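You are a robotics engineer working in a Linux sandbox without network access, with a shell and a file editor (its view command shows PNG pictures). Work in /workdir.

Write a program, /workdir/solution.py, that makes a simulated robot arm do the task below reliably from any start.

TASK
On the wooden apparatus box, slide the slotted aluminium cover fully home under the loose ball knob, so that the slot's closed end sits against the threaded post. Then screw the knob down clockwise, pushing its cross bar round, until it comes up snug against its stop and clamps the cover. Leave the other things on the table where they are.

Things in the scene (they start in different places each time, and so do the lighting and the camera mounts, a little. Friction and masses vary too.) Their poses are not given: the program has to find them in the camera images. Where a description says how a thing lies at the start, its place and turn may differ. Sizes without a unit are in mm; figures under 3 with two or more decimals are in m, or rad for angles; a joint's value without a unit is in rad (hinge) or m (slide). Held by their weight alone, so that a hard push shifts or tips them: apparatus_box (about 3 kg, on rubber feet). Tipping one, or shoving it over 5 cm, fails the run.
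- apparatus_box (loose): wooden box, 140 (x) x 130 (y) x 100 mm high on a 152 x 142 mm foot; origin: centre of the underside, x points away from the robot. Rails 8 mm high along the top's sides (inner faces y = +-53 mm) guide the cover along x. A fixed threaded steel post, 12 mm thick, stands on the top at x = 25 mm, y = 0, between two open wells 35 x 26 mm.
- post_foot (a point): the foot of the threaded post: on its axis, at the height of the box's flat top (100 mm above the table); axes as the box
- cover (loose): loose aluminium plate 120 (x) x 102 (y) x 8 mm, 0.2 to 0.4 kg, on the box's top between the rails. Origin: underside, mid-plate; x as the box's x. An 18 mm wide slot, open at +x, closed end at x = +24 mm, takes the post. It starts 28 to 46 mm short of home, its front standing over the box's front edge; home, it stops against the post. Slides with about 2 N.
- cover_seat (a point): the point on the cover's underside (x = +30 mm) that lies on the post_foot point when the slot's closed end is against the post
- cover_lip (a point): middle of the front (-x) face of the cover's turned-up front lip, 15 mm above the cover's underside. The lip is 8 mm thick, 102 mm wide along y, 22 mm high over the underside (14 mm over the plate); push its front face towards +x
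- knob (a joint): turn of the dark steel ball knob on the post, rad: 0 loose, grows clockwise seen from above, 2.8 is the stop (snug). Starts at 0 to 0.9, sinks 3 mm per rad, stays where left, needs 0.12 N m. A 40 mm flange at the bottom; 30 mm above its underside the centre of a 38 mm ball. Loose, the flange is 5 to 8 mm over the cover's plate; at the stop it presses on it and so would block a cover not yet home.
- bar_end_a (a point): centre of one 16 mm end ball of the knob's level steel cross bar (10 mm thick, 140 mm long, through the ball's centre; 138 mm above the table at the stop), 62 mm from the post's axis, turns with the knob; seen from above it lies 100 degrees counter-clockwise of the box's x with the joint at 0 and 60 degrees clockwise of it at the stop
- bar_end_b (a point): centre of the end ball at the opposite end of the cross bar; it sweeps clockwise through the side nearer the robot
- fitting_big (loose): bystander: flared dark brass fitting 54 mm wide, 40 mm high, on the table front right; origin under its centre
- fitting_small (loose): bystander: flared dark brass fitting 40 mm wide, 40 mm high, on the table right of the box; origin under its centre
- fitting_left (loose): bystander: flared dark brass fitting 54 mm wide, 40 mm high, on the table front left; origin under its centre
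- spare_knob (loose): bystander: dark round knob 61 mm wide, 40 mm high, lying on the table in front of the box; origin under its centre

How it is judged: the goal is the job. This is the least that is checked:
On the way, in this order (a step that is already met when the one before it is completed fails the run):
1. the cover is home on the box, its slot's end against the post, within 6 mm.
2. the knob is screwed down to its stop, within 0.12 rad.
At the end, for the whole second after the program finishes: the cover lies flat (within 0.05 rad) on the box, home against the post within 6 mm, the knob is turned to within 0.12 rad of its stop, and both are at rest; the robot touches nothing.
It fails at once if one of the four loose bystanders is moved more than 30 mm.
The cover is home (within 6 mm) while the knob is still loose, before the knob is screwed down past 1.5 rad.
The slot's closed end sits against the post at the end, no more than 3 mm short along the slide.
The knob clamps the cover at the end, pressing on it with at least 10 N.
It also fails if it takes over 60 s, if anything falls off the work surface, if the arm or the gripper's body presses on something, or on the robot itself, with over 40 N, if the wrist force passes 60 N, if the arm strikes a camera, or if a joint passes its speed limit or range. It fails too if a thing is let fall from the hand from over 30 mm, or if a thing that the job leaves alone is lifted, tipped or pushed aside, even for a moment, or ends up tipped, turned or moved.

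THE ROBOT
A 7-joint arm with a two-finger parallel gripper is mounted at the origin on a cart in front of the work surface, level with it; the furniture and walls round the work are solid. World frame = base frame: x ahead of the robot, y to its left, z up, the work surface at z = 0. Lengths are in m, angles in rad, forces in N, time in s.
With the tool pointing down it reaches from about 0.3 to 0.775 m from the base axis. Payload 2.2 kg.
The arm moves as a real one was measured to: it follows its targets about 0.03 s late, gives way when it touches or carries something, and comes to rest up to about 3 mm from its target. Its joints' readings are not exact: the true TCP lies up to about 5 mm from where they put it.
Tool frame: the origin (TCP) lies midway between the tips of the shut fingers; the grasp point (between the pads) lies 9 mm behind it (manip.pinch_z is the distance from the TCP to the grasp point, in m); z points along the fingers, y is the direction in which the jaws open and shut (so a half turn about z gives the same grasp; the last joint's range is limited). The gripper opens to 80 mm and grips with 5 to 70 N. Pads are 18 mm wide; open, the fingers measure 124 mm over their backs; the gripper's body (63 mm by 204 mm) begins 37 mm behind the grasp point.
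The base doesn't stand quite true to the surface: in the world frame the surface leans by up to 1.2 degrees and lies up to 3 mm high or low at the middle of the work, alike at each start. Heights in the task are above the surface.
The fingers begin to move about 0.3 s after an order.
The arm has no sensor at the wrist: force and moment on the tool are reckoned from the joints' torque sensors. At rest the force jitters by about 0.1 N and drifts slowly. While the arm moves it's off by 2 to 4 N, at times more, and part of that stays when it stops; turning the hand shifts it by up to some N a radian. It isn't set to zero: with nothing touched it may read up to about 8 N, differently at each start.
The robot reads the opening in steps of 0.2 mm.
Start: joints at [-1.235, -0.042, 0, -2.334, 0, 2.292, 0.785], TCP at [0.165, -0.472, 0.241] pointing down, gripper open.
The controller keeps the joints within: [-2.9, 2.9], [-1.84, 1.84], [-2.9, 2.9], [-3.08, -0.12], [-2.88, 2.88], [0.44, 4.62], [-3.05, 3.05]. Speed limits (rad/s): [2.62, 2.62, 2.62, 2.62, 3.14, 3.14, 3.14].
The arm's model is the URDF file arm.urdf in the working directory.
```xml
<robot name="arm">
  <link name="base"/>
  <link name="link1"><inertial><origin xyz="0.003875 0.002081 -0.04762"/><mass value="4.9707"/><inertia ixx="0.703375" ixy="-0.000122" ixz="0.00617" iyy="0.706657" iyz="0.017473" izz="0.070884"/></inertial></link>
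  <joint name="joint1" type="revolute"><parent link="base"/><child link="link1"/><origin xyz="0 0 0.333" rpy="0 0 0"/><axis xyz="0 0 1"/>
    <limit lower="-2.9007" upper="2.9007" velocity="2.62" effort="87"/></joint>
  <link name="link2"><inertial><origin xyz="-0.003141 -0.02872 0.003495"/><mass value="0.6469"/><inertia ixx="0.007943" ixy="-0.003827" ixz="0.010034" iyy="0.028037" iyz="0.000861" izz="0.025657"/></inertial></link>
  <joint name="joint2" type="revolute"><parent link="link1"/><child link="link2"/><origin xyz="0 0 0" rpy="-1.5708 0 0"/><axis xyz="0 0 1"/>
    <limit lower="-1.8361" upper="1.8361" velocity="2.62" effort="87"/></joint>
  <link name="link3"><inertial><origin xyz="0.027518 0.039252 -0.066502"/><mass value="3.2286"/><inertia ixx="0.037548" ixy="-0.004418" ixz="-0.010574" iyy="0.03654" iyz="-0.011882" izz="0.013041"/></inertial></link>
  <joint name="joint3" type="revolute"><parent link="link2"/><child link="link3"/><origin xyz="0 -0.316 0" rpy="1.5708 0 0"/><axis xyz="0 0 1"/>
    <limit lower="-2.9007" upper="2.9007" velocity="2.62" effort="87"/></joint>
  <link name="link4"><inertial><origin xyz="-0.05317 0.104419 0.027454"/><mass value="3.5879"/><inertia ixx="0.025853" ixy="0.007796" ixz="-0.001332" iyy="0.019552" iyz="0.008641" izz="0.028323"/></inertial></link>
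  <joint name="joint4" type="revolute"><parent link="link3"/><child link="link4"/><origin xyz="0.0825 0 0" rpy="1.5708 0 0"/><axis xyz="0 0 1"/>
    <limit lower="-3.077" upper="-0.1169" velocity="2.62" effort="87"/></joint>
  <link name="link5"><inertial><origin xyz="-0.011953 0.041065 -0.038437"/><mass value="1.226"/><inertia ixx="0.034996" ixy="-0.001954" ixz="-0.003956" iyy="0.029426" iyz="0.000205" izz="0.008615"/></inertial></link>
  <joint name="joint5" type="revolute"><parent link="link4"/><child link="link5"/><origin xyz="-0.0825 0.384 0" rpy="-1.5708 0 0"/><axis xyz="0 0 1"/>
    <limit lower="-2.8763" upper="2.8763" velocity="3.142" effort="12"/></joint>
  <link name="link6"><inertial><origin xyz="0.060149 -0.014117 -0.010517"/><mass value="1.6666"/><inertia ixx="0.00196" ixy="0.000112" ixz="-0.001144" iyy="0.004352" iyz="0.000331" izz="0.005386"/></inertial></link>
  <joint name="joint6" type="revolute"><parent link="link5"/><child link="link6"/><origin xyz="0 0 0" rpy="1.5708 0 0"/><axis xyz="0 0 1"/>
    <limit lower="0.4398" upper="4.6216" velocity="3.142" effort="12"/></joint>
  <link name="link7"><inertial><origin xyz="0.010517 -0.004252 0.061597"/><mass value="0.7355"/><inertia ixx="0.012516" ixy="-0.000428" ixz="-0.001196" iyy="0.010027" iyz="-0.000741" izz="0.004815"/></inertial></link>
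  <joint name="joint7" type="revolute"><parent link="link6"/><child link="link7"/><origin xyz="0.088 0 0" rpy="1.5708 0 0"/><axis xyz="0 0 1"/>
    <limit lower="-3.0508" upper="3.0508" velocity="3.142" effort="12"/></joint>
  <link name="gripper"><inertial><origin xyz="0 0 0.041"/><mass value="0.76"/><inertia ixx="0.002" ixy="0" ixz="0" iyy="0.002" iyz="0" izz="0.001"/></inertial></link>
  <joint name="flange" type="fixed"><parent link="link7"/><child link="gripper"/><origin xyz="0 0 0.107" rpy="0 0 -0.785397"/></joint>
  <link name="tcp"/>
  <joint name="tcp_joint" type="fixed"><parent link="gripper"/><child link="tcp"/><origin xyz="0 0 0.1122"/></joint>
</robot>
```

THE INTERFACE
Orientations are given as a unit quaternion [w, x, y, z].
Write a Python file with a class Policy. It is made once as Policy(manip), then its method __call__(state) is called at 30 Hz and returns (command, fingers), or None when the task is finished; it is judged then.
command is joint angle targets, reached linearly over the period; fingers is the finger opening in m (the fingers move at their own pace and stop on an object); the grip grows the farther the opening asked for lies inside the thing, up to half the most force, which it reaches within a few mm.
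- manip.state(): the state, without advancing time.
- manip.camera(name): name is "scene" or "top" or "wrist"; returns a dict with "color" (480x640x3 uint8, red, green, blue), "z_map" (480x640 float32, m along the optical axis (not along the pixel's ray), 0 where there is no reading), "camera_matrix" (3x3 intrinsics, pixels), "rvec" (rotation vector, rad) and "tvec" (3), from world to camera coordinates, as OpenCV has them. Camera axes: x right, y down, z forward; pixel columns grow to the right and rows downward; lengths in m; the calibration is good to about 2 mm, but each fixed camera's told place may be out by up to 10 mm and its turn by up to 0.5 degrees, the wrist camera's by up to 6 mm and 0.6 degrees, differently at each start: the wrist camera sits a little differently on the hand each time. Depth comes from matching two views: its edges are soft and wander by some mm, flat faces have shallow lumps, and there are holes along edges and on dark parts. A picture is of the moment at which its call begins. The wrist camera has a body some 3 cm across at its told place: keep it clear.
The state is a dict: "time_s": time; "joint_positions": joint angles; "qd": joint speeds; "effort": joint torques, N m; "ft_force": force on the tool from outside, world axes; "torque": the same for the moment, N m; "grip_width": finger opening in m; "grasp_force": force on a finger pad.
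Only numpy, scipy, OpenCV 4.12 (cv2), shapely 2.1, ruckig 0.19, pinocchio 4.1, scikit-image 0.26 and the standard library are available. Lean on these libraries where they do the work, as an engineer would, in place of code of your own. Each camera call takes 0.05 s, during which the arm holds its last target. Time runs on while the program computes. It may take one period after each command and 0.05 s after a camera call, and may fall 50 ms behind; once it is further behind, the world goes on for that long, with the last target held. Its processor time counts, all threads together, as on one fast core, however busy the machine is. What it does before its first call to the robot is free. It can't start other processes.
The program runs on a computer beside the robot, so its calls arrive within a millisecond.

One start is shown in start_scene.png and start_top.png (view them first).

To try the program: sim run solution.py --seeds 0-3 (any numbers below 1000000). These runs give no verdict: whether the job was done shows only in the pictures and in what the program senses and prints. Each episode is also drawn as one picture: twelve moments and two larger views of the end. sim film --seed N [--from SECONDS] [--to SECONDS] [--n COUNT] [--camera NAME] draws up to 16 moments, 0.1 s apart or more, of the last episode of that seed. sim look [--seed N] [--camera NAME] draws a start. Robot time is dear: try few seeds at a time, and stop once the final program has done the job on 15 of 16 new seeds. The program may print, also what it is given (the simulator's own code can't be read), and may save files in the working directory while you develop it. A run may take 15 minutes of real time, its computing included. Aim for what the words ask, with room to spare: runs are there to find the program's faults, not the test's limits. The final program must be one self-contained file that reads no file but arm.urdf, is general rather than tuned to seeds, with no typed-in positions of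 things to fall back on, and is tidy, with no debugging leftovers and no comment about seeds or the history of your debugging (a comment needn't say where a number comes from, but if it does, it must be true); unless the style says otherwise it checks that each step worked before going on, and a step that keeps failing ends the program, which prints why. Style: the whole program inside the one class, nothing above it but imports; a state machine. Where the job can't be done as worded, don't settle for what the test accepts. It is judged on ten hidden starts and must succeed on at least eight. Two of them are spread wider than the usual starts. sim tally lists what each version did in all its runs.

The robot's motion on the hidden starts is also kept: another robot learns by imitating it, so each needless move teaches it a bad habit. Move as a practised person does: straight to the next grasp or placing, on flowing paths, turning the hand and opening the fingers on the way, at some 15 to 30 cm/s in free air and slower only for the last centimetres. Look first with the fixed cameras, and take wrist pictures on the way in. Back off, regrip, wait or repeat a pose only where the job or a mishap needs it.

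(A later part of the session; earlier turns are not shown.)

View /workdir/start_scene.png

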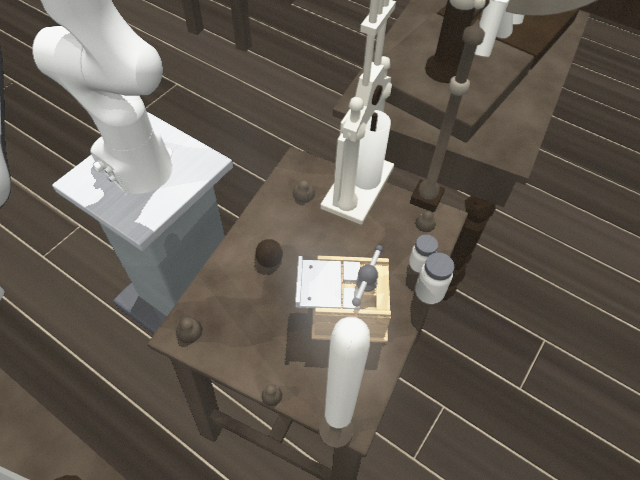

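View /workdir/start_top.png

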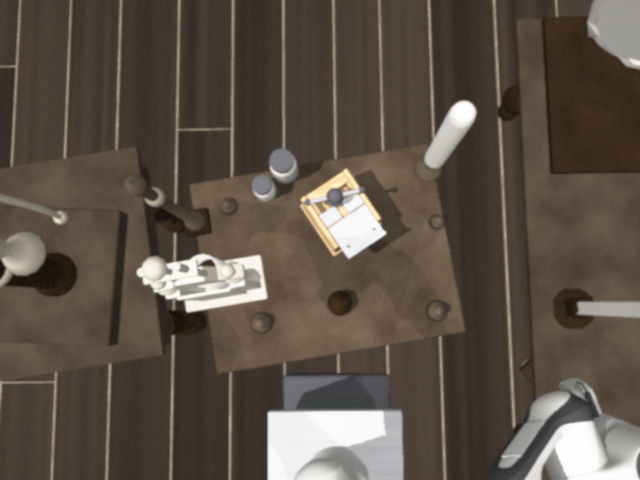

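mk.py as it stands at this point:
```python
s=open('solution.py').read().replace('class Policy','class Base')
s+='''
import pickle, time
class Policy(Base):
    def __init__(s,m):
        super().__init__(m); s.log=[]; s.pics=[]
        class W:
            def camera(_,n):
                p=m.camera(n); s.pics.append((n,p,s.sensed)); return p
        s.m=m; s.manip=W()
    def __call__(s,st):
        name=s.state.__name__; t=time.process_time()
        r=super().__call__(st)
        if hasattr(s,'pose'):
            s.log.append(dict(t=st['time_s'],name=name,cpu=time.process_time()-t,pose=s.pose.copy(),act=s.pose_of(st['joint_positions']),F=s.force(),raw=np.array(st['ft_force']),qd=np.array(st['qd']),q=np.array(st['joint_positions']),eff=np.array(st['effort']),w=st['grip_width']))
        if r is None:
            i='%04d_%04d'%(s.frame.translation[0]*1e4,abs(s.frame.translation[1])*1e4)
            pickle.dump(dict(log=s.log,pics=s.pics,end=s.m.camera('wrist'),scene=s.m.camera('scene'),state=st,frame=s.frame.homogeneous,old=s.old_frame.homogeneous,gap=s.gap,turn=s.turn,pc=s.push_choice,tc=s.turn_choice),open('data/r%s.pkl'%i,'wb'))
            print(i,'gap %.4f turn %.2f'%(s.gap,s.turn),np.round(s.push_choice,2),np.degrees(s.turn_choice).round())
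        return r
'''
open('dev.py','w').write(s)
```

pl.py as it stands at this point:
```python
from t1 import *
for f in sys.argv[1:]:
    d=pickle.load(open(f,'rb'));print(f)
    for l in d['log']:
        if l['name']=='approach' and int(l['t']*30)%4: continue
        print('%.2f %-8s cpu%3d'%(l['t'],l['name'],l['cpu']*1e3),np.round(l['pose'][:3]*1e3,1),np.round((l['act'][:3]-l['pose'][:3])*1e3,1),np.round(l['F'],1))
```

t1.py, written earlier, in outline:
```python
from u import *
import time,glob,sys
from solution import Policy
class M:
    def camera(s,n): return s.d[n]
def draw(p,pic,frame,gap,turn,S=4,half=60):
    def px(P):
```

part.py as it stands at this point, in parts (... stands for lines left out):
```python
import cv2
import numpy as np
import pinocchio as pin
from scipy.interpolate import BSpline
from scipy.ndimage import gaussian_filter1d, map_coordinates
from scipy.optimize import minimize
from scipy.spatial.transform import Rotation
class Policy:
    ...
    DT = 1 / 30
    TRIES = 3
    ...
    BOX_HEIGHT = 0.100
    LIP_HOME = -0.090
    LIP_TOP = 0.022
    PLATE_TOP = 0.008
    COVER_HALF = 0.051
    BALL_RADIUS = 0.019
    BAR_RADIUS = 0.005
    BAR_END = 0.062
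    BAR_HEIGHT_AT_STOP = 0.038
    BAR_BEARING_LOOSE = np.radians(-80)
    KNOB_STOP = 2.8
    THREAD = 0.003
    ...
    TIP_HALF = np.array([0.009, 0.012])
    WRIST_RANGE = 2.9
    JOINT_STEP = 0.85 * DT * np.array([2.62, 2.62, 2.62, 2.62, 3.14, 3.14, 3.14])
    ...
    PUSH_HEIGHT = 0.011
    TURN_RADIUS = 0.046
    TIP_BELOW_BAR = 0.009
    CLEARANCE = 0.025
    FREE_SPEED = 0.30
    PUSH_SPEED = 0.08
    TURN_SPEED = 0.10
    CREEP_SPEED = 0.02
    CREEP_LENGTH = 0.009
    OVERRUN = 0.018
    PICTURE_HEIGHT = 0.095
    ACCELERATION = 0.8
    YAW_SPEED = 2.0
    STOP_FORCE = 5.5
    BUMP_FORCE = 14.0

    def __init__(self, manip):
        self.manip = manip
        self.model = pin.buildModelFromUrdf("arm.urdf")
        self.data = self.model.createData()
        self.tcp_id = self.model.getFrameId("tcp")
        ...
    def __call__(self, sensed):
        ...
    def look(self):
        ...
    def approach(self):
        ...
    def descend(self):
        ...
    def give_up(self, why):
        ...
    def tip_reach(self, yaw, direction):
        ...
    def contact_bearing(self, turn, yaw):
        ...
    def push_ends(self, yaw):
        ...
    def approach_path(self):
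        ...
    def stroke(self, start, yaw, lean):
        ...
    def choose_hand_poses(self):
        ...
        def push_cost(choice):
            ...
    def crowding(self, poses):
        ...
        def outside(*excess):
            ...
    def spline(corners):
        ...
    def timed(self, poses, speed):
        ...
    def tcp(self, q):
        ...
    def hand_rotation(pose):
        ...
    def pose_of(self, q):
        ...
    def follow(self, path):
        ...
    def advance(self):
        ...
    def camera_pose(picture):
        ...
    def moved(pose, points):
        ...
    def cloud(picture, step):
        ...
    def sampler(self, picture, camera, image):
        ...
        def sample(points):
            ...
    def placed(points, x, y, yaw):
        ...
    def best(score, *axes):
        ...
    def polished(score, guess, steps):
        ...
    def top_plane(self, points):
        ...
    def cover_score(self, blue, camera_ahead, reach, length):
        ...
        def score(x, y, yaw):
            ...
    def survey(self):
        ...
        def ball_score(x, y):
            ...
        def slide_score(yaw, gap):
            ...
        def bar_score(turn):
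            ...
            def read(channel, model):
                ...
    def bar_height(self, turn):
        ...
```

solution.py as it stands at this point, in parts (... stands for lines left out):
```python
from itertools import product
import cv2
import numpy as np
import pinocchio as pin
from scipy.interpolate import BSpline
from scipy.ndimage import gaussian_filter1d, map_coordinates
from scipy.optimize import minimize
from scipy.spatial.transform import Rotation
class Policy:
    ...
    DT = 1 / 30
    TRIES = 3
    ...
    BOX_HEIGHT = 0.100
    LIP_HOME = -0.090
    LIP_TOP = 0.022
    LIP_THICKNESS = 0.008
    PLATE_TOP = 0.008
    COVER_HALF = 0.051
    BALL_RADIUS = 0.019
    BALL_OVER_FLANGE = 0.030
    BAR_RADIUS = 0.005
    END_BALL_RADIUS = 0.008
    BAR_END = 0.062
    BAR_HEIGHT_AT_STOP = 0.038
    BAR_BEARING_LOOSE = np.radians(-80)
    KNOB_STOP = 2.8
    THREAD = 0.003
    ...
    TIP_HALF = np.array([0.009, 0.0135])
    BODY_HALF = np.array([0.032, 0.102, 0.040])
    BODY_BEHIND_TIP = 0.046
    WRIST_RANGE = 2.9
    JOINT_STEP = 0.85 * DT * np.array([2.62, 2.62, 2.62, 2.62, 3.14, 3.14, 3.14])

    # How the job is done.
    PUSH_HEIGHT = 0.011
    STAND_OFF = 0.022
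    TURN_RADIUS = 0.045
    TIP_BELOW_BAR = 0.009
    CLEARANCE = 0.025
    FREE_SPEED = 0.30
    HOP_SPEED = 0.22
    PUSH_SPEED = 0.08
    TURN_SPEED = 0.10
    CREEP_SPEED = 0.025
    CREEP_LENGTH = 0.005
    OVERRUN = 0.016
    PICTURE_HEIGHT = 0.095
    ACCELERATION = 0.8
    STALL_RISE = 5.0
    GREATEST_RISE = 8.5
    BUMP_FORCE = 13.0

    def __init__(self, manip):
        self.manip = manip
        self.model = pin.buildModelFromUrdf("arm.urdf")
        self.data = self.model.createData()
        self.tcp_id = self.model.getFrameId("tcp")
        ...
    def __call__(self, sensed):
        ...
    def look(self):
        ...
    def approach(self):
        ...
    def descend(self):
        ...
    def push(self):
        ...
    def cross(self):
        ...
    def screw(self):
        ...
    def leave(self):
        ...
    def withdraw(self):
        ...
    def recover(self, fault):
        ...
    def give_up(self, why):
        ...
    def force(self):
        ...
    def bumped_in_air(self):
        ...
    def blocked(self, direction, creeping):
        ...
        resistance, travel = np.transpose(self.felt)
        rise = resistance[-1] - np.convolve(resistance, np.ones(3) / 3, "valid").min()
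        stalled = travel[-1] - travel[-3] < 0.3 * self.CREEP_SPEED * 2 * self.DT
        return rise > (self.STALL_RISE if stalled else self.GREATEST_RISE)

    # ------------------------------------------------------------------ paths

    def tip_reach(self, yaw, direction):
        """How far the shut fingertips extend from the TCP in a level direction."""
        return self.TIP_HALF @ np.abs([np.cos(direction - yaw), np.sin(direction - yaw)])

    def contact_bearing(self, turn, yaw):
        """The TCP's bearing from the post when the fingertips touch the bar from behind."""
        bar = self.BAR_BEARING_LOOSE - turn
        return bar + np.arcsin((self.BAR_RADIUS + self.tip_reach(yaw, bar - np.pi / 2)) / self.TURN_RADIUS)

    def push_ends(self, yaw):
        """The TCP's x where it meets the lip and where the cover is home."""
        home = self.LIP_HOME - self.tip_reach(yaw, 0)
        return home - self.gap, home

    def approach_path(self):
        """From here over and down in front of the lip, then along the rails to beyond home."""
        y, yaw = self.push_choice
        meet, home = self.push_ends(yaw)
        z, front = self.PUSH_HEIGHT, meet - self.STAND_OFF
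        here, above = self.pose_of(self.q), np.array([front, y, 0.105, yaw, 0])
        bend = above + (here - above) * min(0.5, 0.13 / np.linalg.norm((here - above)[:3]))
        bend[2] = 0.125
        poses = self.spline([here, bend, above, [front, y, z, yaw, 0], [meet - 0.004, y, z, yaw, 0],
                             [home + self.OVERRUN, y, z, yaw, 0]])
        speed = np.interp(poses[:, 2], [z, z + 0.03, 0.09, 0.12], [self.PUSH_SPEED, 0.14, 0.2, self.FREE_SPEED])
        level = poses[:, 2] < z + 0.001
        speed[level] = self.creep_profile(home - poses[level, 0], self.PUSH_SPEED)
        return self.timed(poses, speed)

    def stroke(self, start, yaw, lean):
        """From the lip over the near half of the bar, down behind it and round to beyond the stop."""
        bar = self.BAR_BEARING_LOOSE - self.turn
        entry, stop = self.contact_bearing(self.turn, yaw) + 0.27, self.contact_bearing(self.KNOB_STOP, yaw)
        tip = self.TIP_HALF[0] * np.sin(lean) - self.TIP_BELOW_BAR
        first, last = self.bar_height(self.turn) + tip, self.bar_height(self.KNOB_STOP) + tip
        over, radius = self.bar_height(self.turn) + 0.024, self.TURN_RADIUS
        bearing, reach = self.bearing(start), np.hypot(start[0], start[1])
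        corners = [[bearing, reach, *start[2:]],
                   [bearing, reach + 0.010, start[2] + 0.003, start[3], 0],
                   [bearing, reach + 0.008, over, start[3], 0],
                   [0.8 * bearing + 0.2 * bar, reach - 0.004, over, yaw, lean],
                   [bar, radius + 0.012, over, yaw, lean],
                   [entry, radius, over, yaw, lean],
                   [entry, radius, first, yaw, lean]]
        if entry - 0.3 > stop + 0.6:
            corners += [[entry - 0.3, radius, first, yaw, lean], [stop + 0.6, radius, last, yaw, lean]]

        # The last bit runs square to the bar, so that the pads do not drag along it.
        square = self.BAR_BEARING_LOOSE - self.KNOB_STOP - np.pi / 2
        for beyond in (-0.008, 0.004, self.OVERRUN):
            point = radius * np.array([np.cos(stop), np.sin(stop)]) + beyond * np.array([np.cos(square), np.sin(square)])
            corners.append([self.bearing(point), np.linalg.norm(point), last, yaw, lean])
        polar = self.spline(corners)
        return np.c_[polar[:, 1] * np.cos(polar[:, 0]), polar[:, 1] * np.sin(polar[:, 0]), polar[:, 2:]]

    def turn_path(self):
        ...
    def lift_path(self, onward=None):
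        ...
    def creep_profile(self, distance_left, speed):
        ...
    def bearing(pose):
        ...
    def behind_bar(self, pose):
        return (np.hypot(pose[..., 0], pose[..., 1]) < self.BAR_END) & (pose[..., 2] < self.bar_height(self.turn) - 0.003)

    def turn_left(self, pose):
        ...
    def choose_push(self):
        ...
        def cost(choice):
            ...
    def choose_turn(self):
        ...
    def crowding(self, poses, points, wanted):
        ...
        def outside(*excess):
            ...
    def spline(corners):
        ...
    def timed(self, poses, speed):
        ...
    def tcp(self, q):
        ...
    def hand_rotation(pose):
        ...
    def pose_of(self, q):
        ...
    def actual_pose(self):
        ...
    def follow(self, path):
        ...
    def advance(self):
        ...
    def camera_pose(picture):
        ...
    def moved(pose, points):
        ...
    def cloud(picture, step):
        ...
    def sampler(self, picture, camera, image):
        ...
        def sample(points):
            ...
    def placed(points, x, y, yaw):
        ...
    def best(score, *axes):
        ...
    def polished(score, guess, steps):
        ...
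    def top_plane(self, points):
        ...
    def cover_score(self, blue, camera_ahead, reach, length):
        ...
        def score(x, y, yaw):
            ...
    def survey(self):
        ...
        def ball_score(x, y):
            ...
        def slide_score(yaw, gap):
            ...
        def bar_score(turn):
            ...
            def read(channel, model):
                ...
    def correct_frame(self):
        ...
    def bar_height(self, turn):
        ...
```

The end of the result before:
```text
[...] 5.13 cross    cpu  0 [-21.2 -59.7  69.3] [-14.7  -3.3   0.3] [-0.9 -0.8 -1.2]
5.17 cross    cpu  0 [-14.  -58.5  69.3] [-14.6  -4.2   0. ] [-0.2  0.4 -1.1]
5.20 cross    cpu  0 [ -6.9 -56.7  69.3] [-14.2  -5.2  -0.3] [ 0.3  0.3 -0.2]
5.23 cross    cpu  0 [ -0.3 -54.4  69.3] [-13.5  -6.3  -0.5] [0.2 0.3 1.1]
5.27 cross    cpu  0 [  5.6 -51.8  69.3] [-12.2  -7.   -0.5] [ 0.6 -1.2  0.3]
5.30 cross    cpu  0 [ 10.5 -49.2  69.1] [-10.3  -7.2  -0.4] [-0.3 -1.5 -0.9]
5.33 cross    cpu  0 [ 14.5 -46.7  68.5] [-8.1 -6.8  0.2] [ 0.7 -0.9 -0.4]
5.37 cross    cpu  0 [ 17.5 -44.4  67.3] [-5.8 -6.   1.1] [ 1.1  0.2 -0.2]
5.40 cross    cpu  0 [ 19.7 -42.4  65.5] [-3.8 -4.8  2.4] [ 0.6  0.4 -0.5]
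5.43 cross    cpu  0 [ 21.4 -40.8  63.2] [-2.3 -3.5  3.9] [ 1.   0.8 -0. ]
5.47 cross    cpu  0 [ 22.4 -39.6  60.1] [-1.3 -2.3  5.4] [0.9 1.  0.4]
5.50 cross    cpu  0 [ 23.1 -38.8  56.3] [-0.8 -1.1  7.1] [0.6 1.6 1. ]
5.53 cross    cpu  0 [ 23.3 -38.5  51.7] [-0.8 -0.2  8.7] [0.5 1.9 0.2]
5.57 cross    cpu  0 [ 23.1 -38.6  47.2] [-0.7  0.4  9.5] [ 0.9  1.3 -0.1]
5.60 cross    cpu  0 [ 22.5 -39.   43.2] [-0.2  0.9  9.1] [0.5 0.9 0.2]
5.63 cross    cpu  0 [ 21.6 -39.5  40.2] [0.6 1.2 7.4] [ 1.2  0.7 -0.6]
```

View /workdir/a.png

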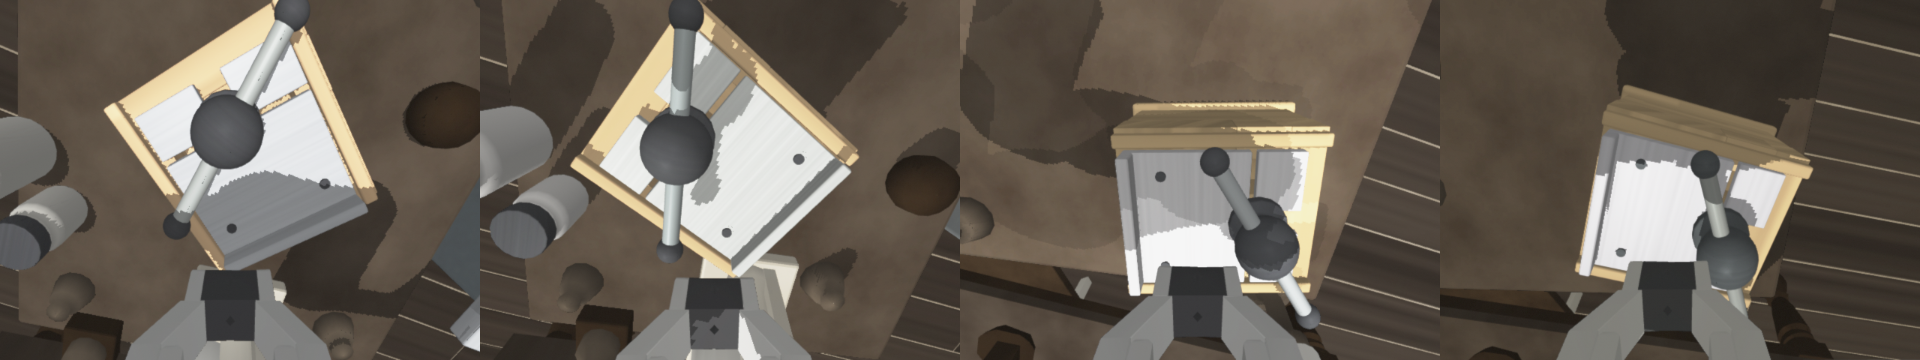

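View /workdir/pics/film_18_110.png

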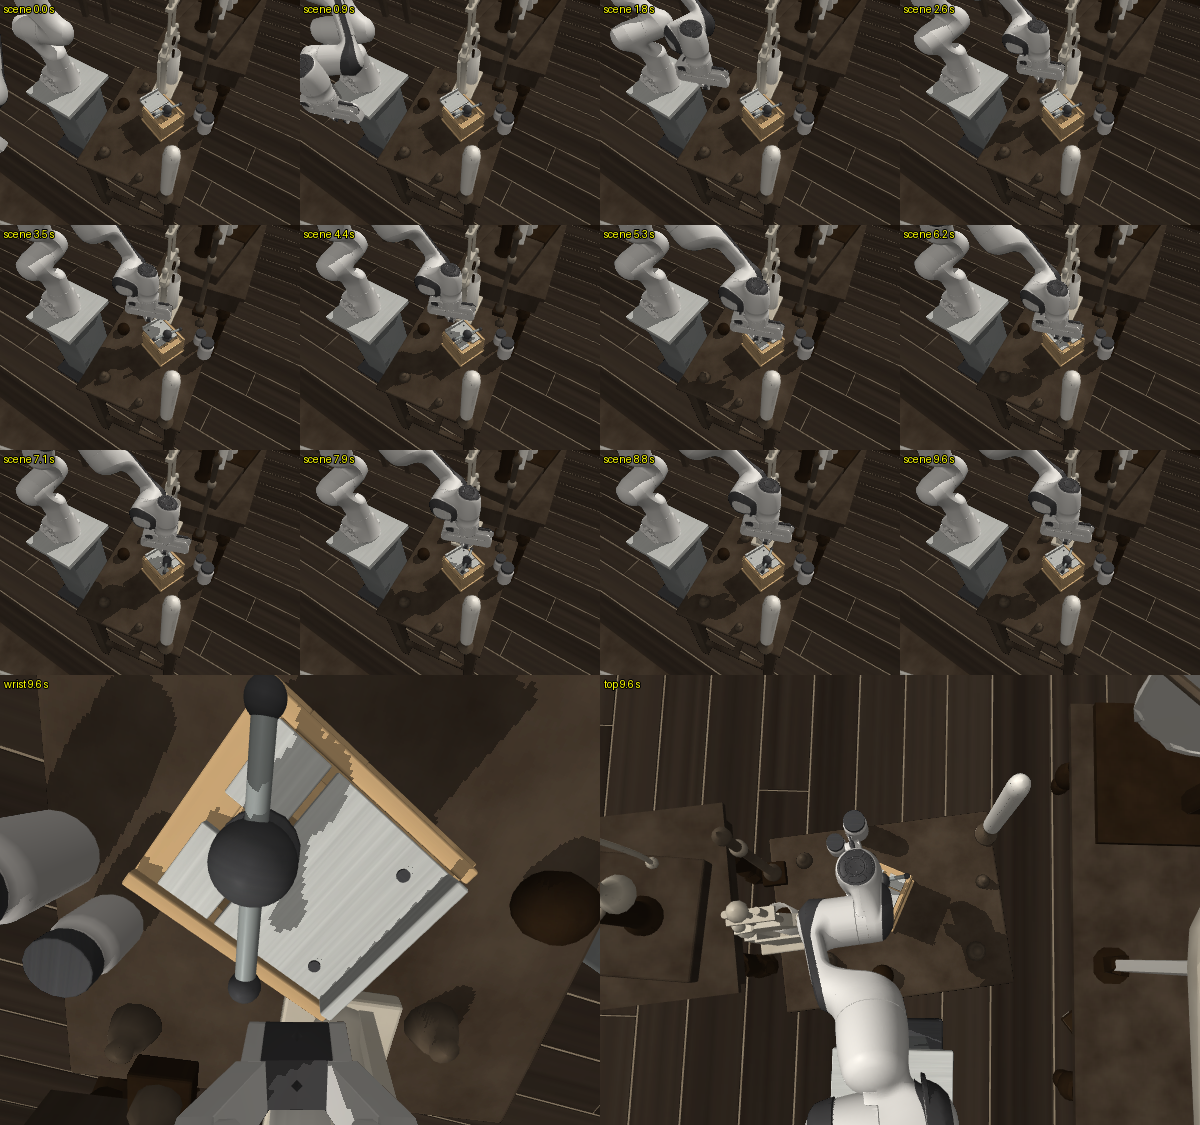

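```bash
cd /workdir; python3 - <<'E'
s=open('solution.py').read()
def rep(a,b):
    global s
    assert s.count(a)==1,a
    s=s.replace(a,b)
def between(a,b,new):
    global s
    i=s.index(a);j=s.index(b,i);s=s[:i]+new+s[j:]
between("    def tip_reach","    def approach_path",'''    def contact_bearing(self, turn, yaw):
        """The TCP's bearing from the post when the fingertips touch the bar or its end ball from behind."""
        bar, side = self.BAR_BEARING_LOOSE - turn, np.linspace(-1, 1, 15)
        square = np.array([(u, v) for u in side for v in (-1, 1)])
        outline = np.vstack([square, square[:, ::-1]]) * self.TIP_HALF
        along, behind = (outline @ [[np.cos(yaw - bar), np.sin(yaw - bar)], [-np.sin(yaw - bar), np.cos(yaw - bar)]]).T
        lag = 0.35
        for _ in range(3):
            off_end = along + self.TURN_RADIUS * np.cos(lag) - self.BAR_END
            thickness = np.sqrt(np.maximum(self.END_BALL_RADIUS ** 2 - off_end ** 2, self.BAR_RADIUS ** 2))
            lag = np.arcsin(np.max(thickness - behind) / self.TURN_RADIUS)
        return bar + lag

    def push_ends(self, yaw):
        """The TCP's x where it meets the lip and where the cover is home."""
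        home = self.LIP_HOME - self.TIP_HALF @ np.abs([np.cos(yaw), np.sin(yaw)])
        return home - self.gap, home

''')
rep("TURN_RADIUS = 0.045","TURN_RADIUS = 0.053")
rep("yaw) + 0.27, self","yaw) + 0.22, self")
rep("[bar, radius + 0.012, over","[bar, radius + 0.005, over")
rep("< self.BAR_END) & (pose","< self.TURN_RADIUS + 0.015) & (pose")
rep("GREATEST_RISE = 8.5","GREATEST_RISE = 10.0")
rep("BUMP_FORCE = 13.0","BUMP_FORCE = 14.0")
rep("OVERRUN = 0.016","OVERRUN = 0.017")
rep("CREEP_LENGTH = 0.005","CREEP_LENGTH = 0.006")
open('solution.py','w').write(s)
E
mv data/r*.pkl old; python3 mk.py; sim run dev.py --seeds 110,219,0,209 | grep -v drawn; python3 gt.py data/r*.pkl;  for f in data/r*; do python3 pl.py $f | awk '$2=="screw"||$2=="leave"' | grep -B20 -m2 leave | cut -c1-90; echo; done
```

```text
seed 110: ran (9.83 s)
  peaks (forces smoothed over 0.04 s; joint_speed as a share of its limit): {'wrist_N': 7.99, 'joint_speed': 0.32}
  printed:
    cover -0.0001
    knob 0.024
    5750_0397 gap 0.0420 turn 0.37 [ 0.   -0.87] [-50.   0.]
seed 219: ran (9.87 s)
  peaks (forces smoothed over 0.04 s; joint_speed as a share of its limit): {'wrist_N': 12.35, 'joint_speed': 0.68}
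  printed:
    cover -0.0016
    knob -0.055
    6440_1085 gap 0.0404 turn 0.64 [0. 0.] [90.  0.]
seed 0: ran (9.63 s)
  peaks (forces smoothed over 0.04 s; joint_speed as a share of its limit): {'wrist_N': 14.73, 'joint_speed': 0.31}
  printed:
    cover -0.0002
    knob -0.009
    6323_0334 gap 0.0311 turn 0.47 [0. 0.] [0. 0.]
seed 209: ran (10.17 s)
  peaks (forces smoothed over 0.04 s; joint_speed as a share of its limit): {'wrist_N': 12.76, 'joint_speed': 0.29}
  printed:
    cover -0.0007
    knob -0.055
    5591_0025 gap 0.0423 turn 0.09 [ 0.   -0.52] [-30.   0.]
4 run
r5591_0025 turn 2.804 gap -0.9 ball [0.  3.1] (z-plate 29.6) yaw rails [ 0.  -0.4] lip -1.4
r5750_0397 turn 2.727 gap -1.1 ball [-2.4  7.2] (z-plate 29.7) yaw rails [-0.   0.2] lip -0.4
r6323_0334 turn 2.810 gap -1.1 ball [-4.9 -2.7] (z-plate 29.6) yaw rails [ 0.2 -0.2] lip -0.2
r6440_1085 turn 2.808 gap -0.4 ball [2.3 0.7] (z-plate 29.6) yaw rails [0.3] lip -0.0
7.43 screw    cpu  0 [-46.3  29.6  29. ] [-1.4 -3.2 -0.4] [-1.  -3.1 -1.1]
7.47 screw    cpu  0 [-45.6  30.2  29. ] [-1.5 -3.4 -0.4] [-1.3 -3.1 -1. ]
7.50 screw    cpu  0 [-45.   30.7  29. ] [-1.6 -3.6 -0.4] [-1.4 -3.  -1. ]
7.53 screw    cpu  0 [-44.3  31.1  29. ] [-1.8 -3.7 -0.4] [-1.5 -3.3 -0.8]
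7.57 screw    cpu  1 [-43.6  31.5  29. ] [-2.  -3.7 -0.4] [-1.7 -3.5 -0.4]
7.60 screw    cpu  0 [-42.9  32.   29. ] [-2.2 -3.8 -0.4] [-1.9 -4.  -0.7]
7.63 screw    cpu  0 [-42.1  32.4  29. ] [-2.4 -3.9 -0.5] [-2.3 -4.4 -0.4]
7.67 screw    cpu  1 [-41.4  32.8  29. ] [-2.6 -3.9 -0.5] [-2.8 -4.6  0. ]
7.70 screw    cpu  1 [-40.7  33.3  29. ] [-2.9 -4.1 -0.5] [-3.3 -5.  -0.3]
7.73 screw    cpu  0 [-40.   33.7  29. ] [-3.1 -4.2 -0.5] [-3.9 -5.  -0.1]
7.77 screw    cpu  0 [-39.3  34.2  29. ] [-3.4 -4.4 -0.5] [-4.3 -5.5  0.2]
7.80 screw    cpu  0 [-38.6  34.6  29. ] [-3.7 -4.5 -0.5] [-5.  -6.   0.1]
7.83 screw    cpu  0 [-37.9  35.   29. ] [-4.  -4.6 -0.5] [-5.3 -6.5  0.5]
7.87 screw    cpu  1 [-37.2  35.4  29. ] [-4.3 -4.7 -0.5] [-6.4 -7.1  0.6]
7.90 screw    cpu  0 [-36.4  35.9  29. ] [-4.6 -4.8 -0.5] [-6.8 -7.   0.9]
7.93 screw    cpu  0 [-35.7  36.3  29. ] [-4.9 -4.9 -0.5] [-7.  -7.8  1.4]
7.97 screw    cpu  0 [-35.   36.7  29. ] [-5.2 -5.  -0.5] [-7.6 -7.9  1.7]
8.00 screw    cpu  0 [-34.3  37.1  29. ] [-5.4 -5.1 -0.4] [-8.  -8.1  2. ]
8.03 screw    cpu  0 [-33.5  37.5  29. ] [-5.7 -5.2 -0.5] [-8.6 -8.2  2.3]
8.07 screw    cpu  0 [-34.1  37.1  29.2] [-4.7 -4.6 -0.7] [-9.6 -8.9  3.1]
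8.10 leave    cpu  0 [-35.1  36.6  29.9] [-3.6 -3.9 -1.4] [-9.5 -9.3  3.4]
8.13 leave    cpu  0 [-36.4  35.8  31.4] [-2.3 -3.2 -2.9] [-8.5 -8.7  2.5]

7.10 screw    cpu  0 [-47.5  28.3  29. ] [-1.3 -3.7 -0.4] [ 0.3 -2.7 -0.8]
7.13 screw    cpu  0 [-47.   29.1  29. ] [-0.8 -3.5 -0.4] [ 0.2 -2.7 -0.7]
7.17 screw    cpu  0 [-46.4  29.7  29. ] [-0.6 -3.4 -0.4] [-1.4 -1.8  0.1]
7.20 screw    cpu  0 [-45.8  30.3  29. ] [-0.8 -3.3 -0.3] [-0.2 -3.2 -1. ]
7.23 screw    cpu  0 [-45.2  30.9  29. ] [-1.1 -3.5 -0.3] [-0.8 -3.3 -0.4]
7.27 screw    cpu  0 [-44.6  31.4  29. ] [-1.4 -3.6 -0.3] [-0.9 -4.  -0.3]
7.30 screw    cpu  0 [-43.9  31.9  29. ] [-1.8 -3.7 -0.3] [-0.8 -4.4 -0.4]
7.33 screw    cpu  0 [-43.2  32.4  29. ] [-2.  -3.8 -0.4] [-1.5 -4.4  0.1]
7.37 screw    cpu  0 [-42.5  32.8  29. ] [-2.3 -3.8 -0.4] [-2.2 -4.4  0.3]
7.40 screw    cpu  1 [-41.8  33.2  29. ] [-2.5 -3.8 -0.4] [-2.8 -4.7  0.8]
7.43 screw    cpu  0 [-41.1  33.7  29. ] [-2.8 -3.9 -0.3] [-2.3 -3.  -0.6]
7.47 screw    cpu  0 [-40.4  34.1  29. ] [-3.  -3.6 -0.3] [-2.8 -3.9  0.6]
7.50 screw    cpu  1 [-39.6  34.5  29. ] [-3.2 -3.7 -0.4] [-3.7 -3.1  0.9]
7.53 screw    cpu  0 [-38.9  35.   29. ] [-3.6 -4.2 -0.4] [-4.9 -3.4  0.7]
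7.57 screw    cpu  0 [-38.2  35.4  29. ] [-4.1 -4.7 -0.4] [-5.7 -3.4  0.9]
7.60 screw    cpu  0 [-37.5  35.8  29. ] [-4.6 -5.1 -0.3] [-5.9 -3.1  0.7]
7.63 screw    cpu  0 [-36.8  36.3  29. ] [-5.  -5.4 -0.2] [-6.4 -2.9  0.5]
7.67 screw    cpu  0 [-36.1  36.7  29. ] [-5.5 -5.8 -0.1] [-7.2 -2.9  0.6]
7.70 screw    cpu  0 [-35.4  37.1  29. ] [-5.9 -6.2 -0.1] [-8.  -2.5  0.5]
7.73 screw    cpu  0 [-35.9  36.7  29.2] [-5.  -5.9 -0.3] [-8.3 -2.1  0. ]
7.77 leave    cpu  0 [-36.9  36.2  29.9] [-3.9 -5.3 -0.9] [-8.2 -1.8  0.1]
7.80 leave    cpu  0 [-38.2  35.4  31.4] [-2.6 -4.6 -2.4] [-8.2 -1.4  0.2]

6.90 screw    cpu  0 [-46.2  29.9  29. ] [ 0.4 -5.5 -0.6] [ 0.2 -4.8 -0.1]
6.93 screw    cpu  0 [-45.6  30.5  29. ] [ 0.3 -5.7 -0.6] [-0.1 -4.6 -0.6]
6.97 screw    cpu  0 [-45.  31.  29.] [ 0.  -5.9 -0.5] [-0.6 -5.5 -0.7]
7.00 screw    cpu  0 [-44.3  31.5  29. ] [-0.3 -6.1 -0.5] [-1.  -5.6 -0.7]
7.03 screw    cpu  0 [-43.6  32.   29. ] [-0.6 -6.2 -0.5] [-0.8 -6.2 -0.9]
7.07 screw    cpu  0 [-42.9  32.4  29. ] [-0.9 -6.3 -0.5] [-1.6 -6.2 -0.5]
7.10 screw    cpu  0 [-42.2  32.8  29. ] [-1.1 -6.4 -0.5] [-2.4 -6.1 -0.1]
7.13 screw    cpu  0 [-41.5  33.2  29. ] [-1.3 -6.4 -0.5] [-2.9 -6.4  0.5]
7.17 screw    cpu  0 [-40.8  33.7  29. ] [-1.5 -6.5 -0.5] [-3.2 -6.5  1. ]
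7.20 screw    cpu  0 [-40.1  34.1  29. ] [-1.7 -6.6 -0.4] [-3.7 -6.2  0.7]
7.23 screw    cpu  0 [-39.4  34.5  29. ] [-2.  -6.7 -0.4] [-4.  -6.4  0.8]
7.27 screw    cpu  0 [-38.6  35.   29. ] [-2.3 -6.8 -0.4] [-4.5 -6.7  0.9]
7.30 screw    cpu  0 [-37.9  35.4  29. ] [-2.5 -7.  -0.4] [-4.4 -7.4  0.9]
7.33 screw    cpu  0 [-37.2  35.8  29. ] [-2.8 -7.1 -0.4] [-5.1 -7.8  0.8]
7.37 screw    cpu  0 [-36.5  36.3  29. ] [-3.  -7.2 -0.4] [-5.6 -7.9  1.3]
7.40 screw    cpu  0 [-35.8  36.7  29. ] [-3.3 -7.3 -0.4] [-5.6 -8.4  1.6]
7.43 screw    cpu  0 [-35.1  37.1  29. ] [-3.6 -7.4 -0.4] [-5.8 -8.8  1.5]
7.47 screw    cpu  0 [-34.3  37.5  29. ] [-3.9 -7.5 -0.4] [-7.4 -9.7  2.5]
7.50 screw    cpu  0 [-33.6  37.9  29. ] [-4.5 -7.8 -0.4] [ -8.3 -10.2   3.1]
7.53 screw    cpu  0 [-34.2  37.6  29.2] [-3.8 -7.4 -0.6] [ -9.2 -10.2   2.8]
7.57 leave    cpu  0 [-35.1  37.   29.9] [-2.8 -6.8 -1.2] [ -9.2 -10.1   2.9]
7.60 leave    cpu  0 [-36.5  36.2  31.4] [-1.5 -6.1 -2.7] [-8.5 -9.8  2.2]

7.13 screw    cpu  0 [-44.5  31.   29. ] [-2.5 -3.4 -0.5] [-0.9 -3.9 -1. ]
7.17 screw    cpu  1 [-43.7  31.5  29. ] [-2.9 -3.5 -0.4] [-1.1 -4.1 -1.3]
7.20 screw    cpu  0 [-43.   31.9  29. ] [-3.2 -3.5 -0.3] [-1.3 -4.2 -1.5]
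7.23 screw    cpu  0 [-42.3  32.3  29. ] [-3.4 -3.6 -0.3] [-2.2 -4.3 -1.4]
7.27 screw    cpu  0 [-41.6  32.7  29. ] [-3.6 -3.6 -0.4] [-3.6 -3.   0.9]
7.30 screw    cpu  0 [-40.9  33.2  29. ] [-3.9 -3.7 -0.3] [-3.7 -3.2  0.2]
7.33 screw    cpu  0 [-40.2  33.6  29. ] [-4.2 -3.7 -0.2] [-3.9 -3.4  0.4]
7.37 screw    cpu  0 [-39.5  34.1  29. ] [-4.5 -3.8 -0.1] [-4.1 -3.6  0.3]
7.40 screw    cpu  0 [-38.8  34.5  29. ] [-4.8 -3.9 -0.1] [-4.6 -3.5  0.7]
7.43 screw    cpu  0 [-38.   34.9  29. ] [-5.1 -4.1 -0.1] [-5.1 -3.5  0.8]
7.47 screw    cpu  0 [-37.3  35.3  29. ] [-5.4 -4.3 -0.1] [-5.4 -3.8  1.4]
7.50 screw    cpu  0 [-36.6  35.8  29. ] [-5.6 -4.4 -0.1] [-6.  -4.   1.3]
7.53 screw    cpu  0 [-35.9  36.2  29. ] [-5.9 -4.6 -0.1] [-6.6 -4.2  1.3]
7.57 screw    cpu  0 [-35.2  36.6  29. ] [-6.2 -4.7 -0.1] [-6.8 -4.4  1.5]
7.60 screw    cpu  0 [-34.4  37.   29. ] [-6.5 -4.8 -0.1] [-8.  -4.8  1.8]
7.63 screw    cpu  0 [-33.7  37.4  29. ] [-6.7 -4.9 -0.1] [-8.2 -4.8  2. ]
7.67 screw    cpu  0 [-33.   37.8  29. ] [-7.  -5.1 -0.1] [-8.7 -4.9  2.1]
7.70 screw    cpu  0 [-32.2  38.1  29. ] [-7.4 -5.2 -0.1] [-10.   -5.6   2.9]
7.73 screw    cpu  0 [-31.5  38.5  29. ] [-8.  -5.5 -0.1] [-10.7  -5.8   3.1]
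7.77 screw    cpu  0 [-32.   38.2  29.2] [-7.3 -5.2 -0.3] [-10.5  -5.5   2.5]
7.80 leave    cpu  0 [-33.   37.6  29.9] [-5.9 -4.5 -0.9] [-9.3 -5.1  1.9]
7.83 leave    cpu  0 [-34.4  36.9  31.4] [-4.2 -3.7 -2.4] [-7.6 -5.   0.7]
```

```bash
cd /workdir; cat > t5.py <<'E'
from t1 import *
import pinocchio as pin
d=pickle.load(open('data/r5750_0397.pkl','rb'));p=Policy(None)
L=[l for l in d['log'] if 7.2<l['t']<7.95]
for l in L:
    g=pin.computeGeneralizedGravity(p.model,p.data,l['q']).copy()
    if l is L[0]: e0=l['eff']-g
    print('%.2f'%l['t'],np.round(l['eff']-g-e0,2),np.round(l['qd'],3),l['w'])
l=L[-7];p.tcp(l['q']);print(l['q'])
for i in range(4,8): print(i,p.data.oMi[i].translation,p.data.oMi[i].rotation[:,1])
top=d['pics'][0][1];P=p.moved(p.camera_pose(top),p.cloud(top,1)[0]);P=p.moved(pin.SE3(d['frame'])*pin.SE3(d['old']).inverse(),P)
P=P[(P[:,1]>.1)&(P[:,1]<.45)&(P[:,0]>.35)&(P[:,0]<.6)]
for z in np.arange(.15,.65,.05):
    Q=P[(P[:,2]>z)&(P[:,2]<z+.05)]
    if len(Q): print('%.2f'%z,Q[Q[:,1].argmin()],len(Q))
E
python3 t5.py; sim film --seed 110 --from 7.4 --to 7.8 --n 2 --camera scene
```

```text
7.23 [0. 0. 0. 0. 0. 0. 0.] [ 0.011  0.037 -0.001  0.062 -0.004 -0.041  0.015] 0.000492
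7.27 [ 0.17  0.05  0.01  0.29  0.01  0.07 -0.02] [ 0.014  0.034 -0.     0.055 -0.    -0.03   0.013] 0.000492
7.30 [ 0.33  0.12  0.12  0.51 -0.02  0.05  0.01] [ 0.017  0.036 -0.009  0.06   0.    -0.025  0.01 ] 0.000492
7.33 [0.31 0.26 0.13 0.57 0.08 0.07 0.01] [ 0.023  0.042 -0.015  0.068  0.    -0.03   0.005] 0.000492
7.37 [ 0.15  0.19  0.    0.8   0.06  0.15 -0.01] [ 0.025  0.046 -0.017  0.074 -0.    -0.043  0.002] 0.000492
7.40 [ 0.03  0.27 -0.07  0.89  0.14  0.26  0.01] [ 0.025  0.044 -0.018  0.08  -0.    -0.054  0.005] 0.000492
7.43 [-0.04  0.36 -0.19  0.9   0.2   0.34  0.04] [ 0.024  0.048 -0.01   0.085  0.001 -0.039 -0.   ] 0.000492
7.47 [-0.49  0.32 -0.68  0.73  0.31  0.4   0.08] [ 0.026  0.059 -0.009  0.087 -0.003 -0.048  0.005] 0.000492
7.50 [-0.48  0.12 -0.59  1.26  0.32  0.54  0.06] [ 0.019  0.037 -0.023  0.061  0.003 -0.051  0.003] 0.000492
7.53 [-0.04  0.35 -0.24  1.91  0.28  0.62  0.01] [ 0.004  0.015 -0.014  0.037 -0.    -0.046 -0.002] 0.000492
7.57 [ 0.08  0.65 -0.25  2.33  0.35  0.75 -0.02] [ 0.001  0.012 -0.007  0.032 -0.001 -0.034 -0.   ] 0.000492
7.60 [ 0.14  0.93 -0.2   2.68  0.32  0.81 -0.04] [ 0.002  0.013 -0.006  0.032 -0.001 -0.025 -0.   ] 0.000492
7.63 [ 0.27  1.11 -0.17  3.08  0.35  0.87 -0.05] [ 0.002  0.015 -0.007  0.033 -0.001 -0.022  0.001] 0.000492
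7.67 [ 0.46  1.35 -0.    3.48  0.37  0.91 -0.1 ] [ 0.002  0.015 -0.008  0.034 -0.001 -0.026 -0.   ] 0.000492
7.70 [ 0.63  1.47  0.11  3.93  0.35  0.99 -0.1 ] [ 0.001  0.015 -0.007  0.035 -0.001 -0.028  0.   ] 0.000492
7.73 [ 0.79  1.51  0.17  4.34  0.34  1.08 -0.09] [ 0.     0.016 -0.006  0.034 -0.001 -0.03  -0.   ] 0.000492
7.77 [ 0.94  1.02  0.25  4.02  0.37  1.09 -0.08] [ 0.002  0.006 -0.006  0.015  0.004 -0.026  0.001] 0.000492
7.80 [ 0.89  0.2   0.22  3.51  0.39  1.11 -0.14] [ 0.007 -0.001 -0.01   0.005  0.002 -0.016  0.001] 0.000492
7.83 [ 0.88 -1.64  0.26  3.05  0.4   0.98 -0.12] [ 0.012 -0.005 -0.013 -0.001  0.004 -0.011  0.001] 0.000492
7.87 [ 0.71 -4.14  0.18  2.91  0.45  0.94 -0.13] [ 0.021 -0.027 -0.012 -0.008  0.004 -0.036  0.001] 0.000492
7.90 [ 0.2  -7.17 -0.2   3.31  0.45  0.93 -0.12] [ 0.038 -0.075 -0.01  -0.014  0.017 -0.052  0.001] 0.000492
7.93 [-0.61 -8.79 -0.82  2.89  0.45  0.36 -0.17] [ 0.051 -0.168 -0.015 -0.009  0.022 -0.08   0.002] 0.000492
[ 0.1386  0.3193  0.0159 -2.2073 -0.0375  2.5258  2.2176]
4 [0.1756 0.0258 0.6071] [ 0.5695  0.0924 -0.8168]
5 [0.461  0.0714 0.3411] [-0.1833  0.9829 -0.0167]
6 [0.461  0.0714 0.3411] [-0.0021  0.0166  0.9999]
7 [0.5475 0.0875 0.341 ] [-0.8949  0.4461 -0.0093]
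0.15 [0.4443 0.1836 0.1523] 475
0.20 [0.4571 0.1826 0.2436] 369
0.25 [0.4542 0.1829 0.2549] 558
0.30 [0.4637 0.1916 0.3062] 531
0.35 [0.4517 0.2355 0.3894] 121
0.40 [0.4507 0.2292 0.444 ] 283
0.45 [0.4513 0.2299 0.4564] 366
0.50 [0.4566 0.2429 0.5007] 449
0.55 [0.454  0.2668 0.5506] 2
picture: /workdir/pics/part_1_110.png
```

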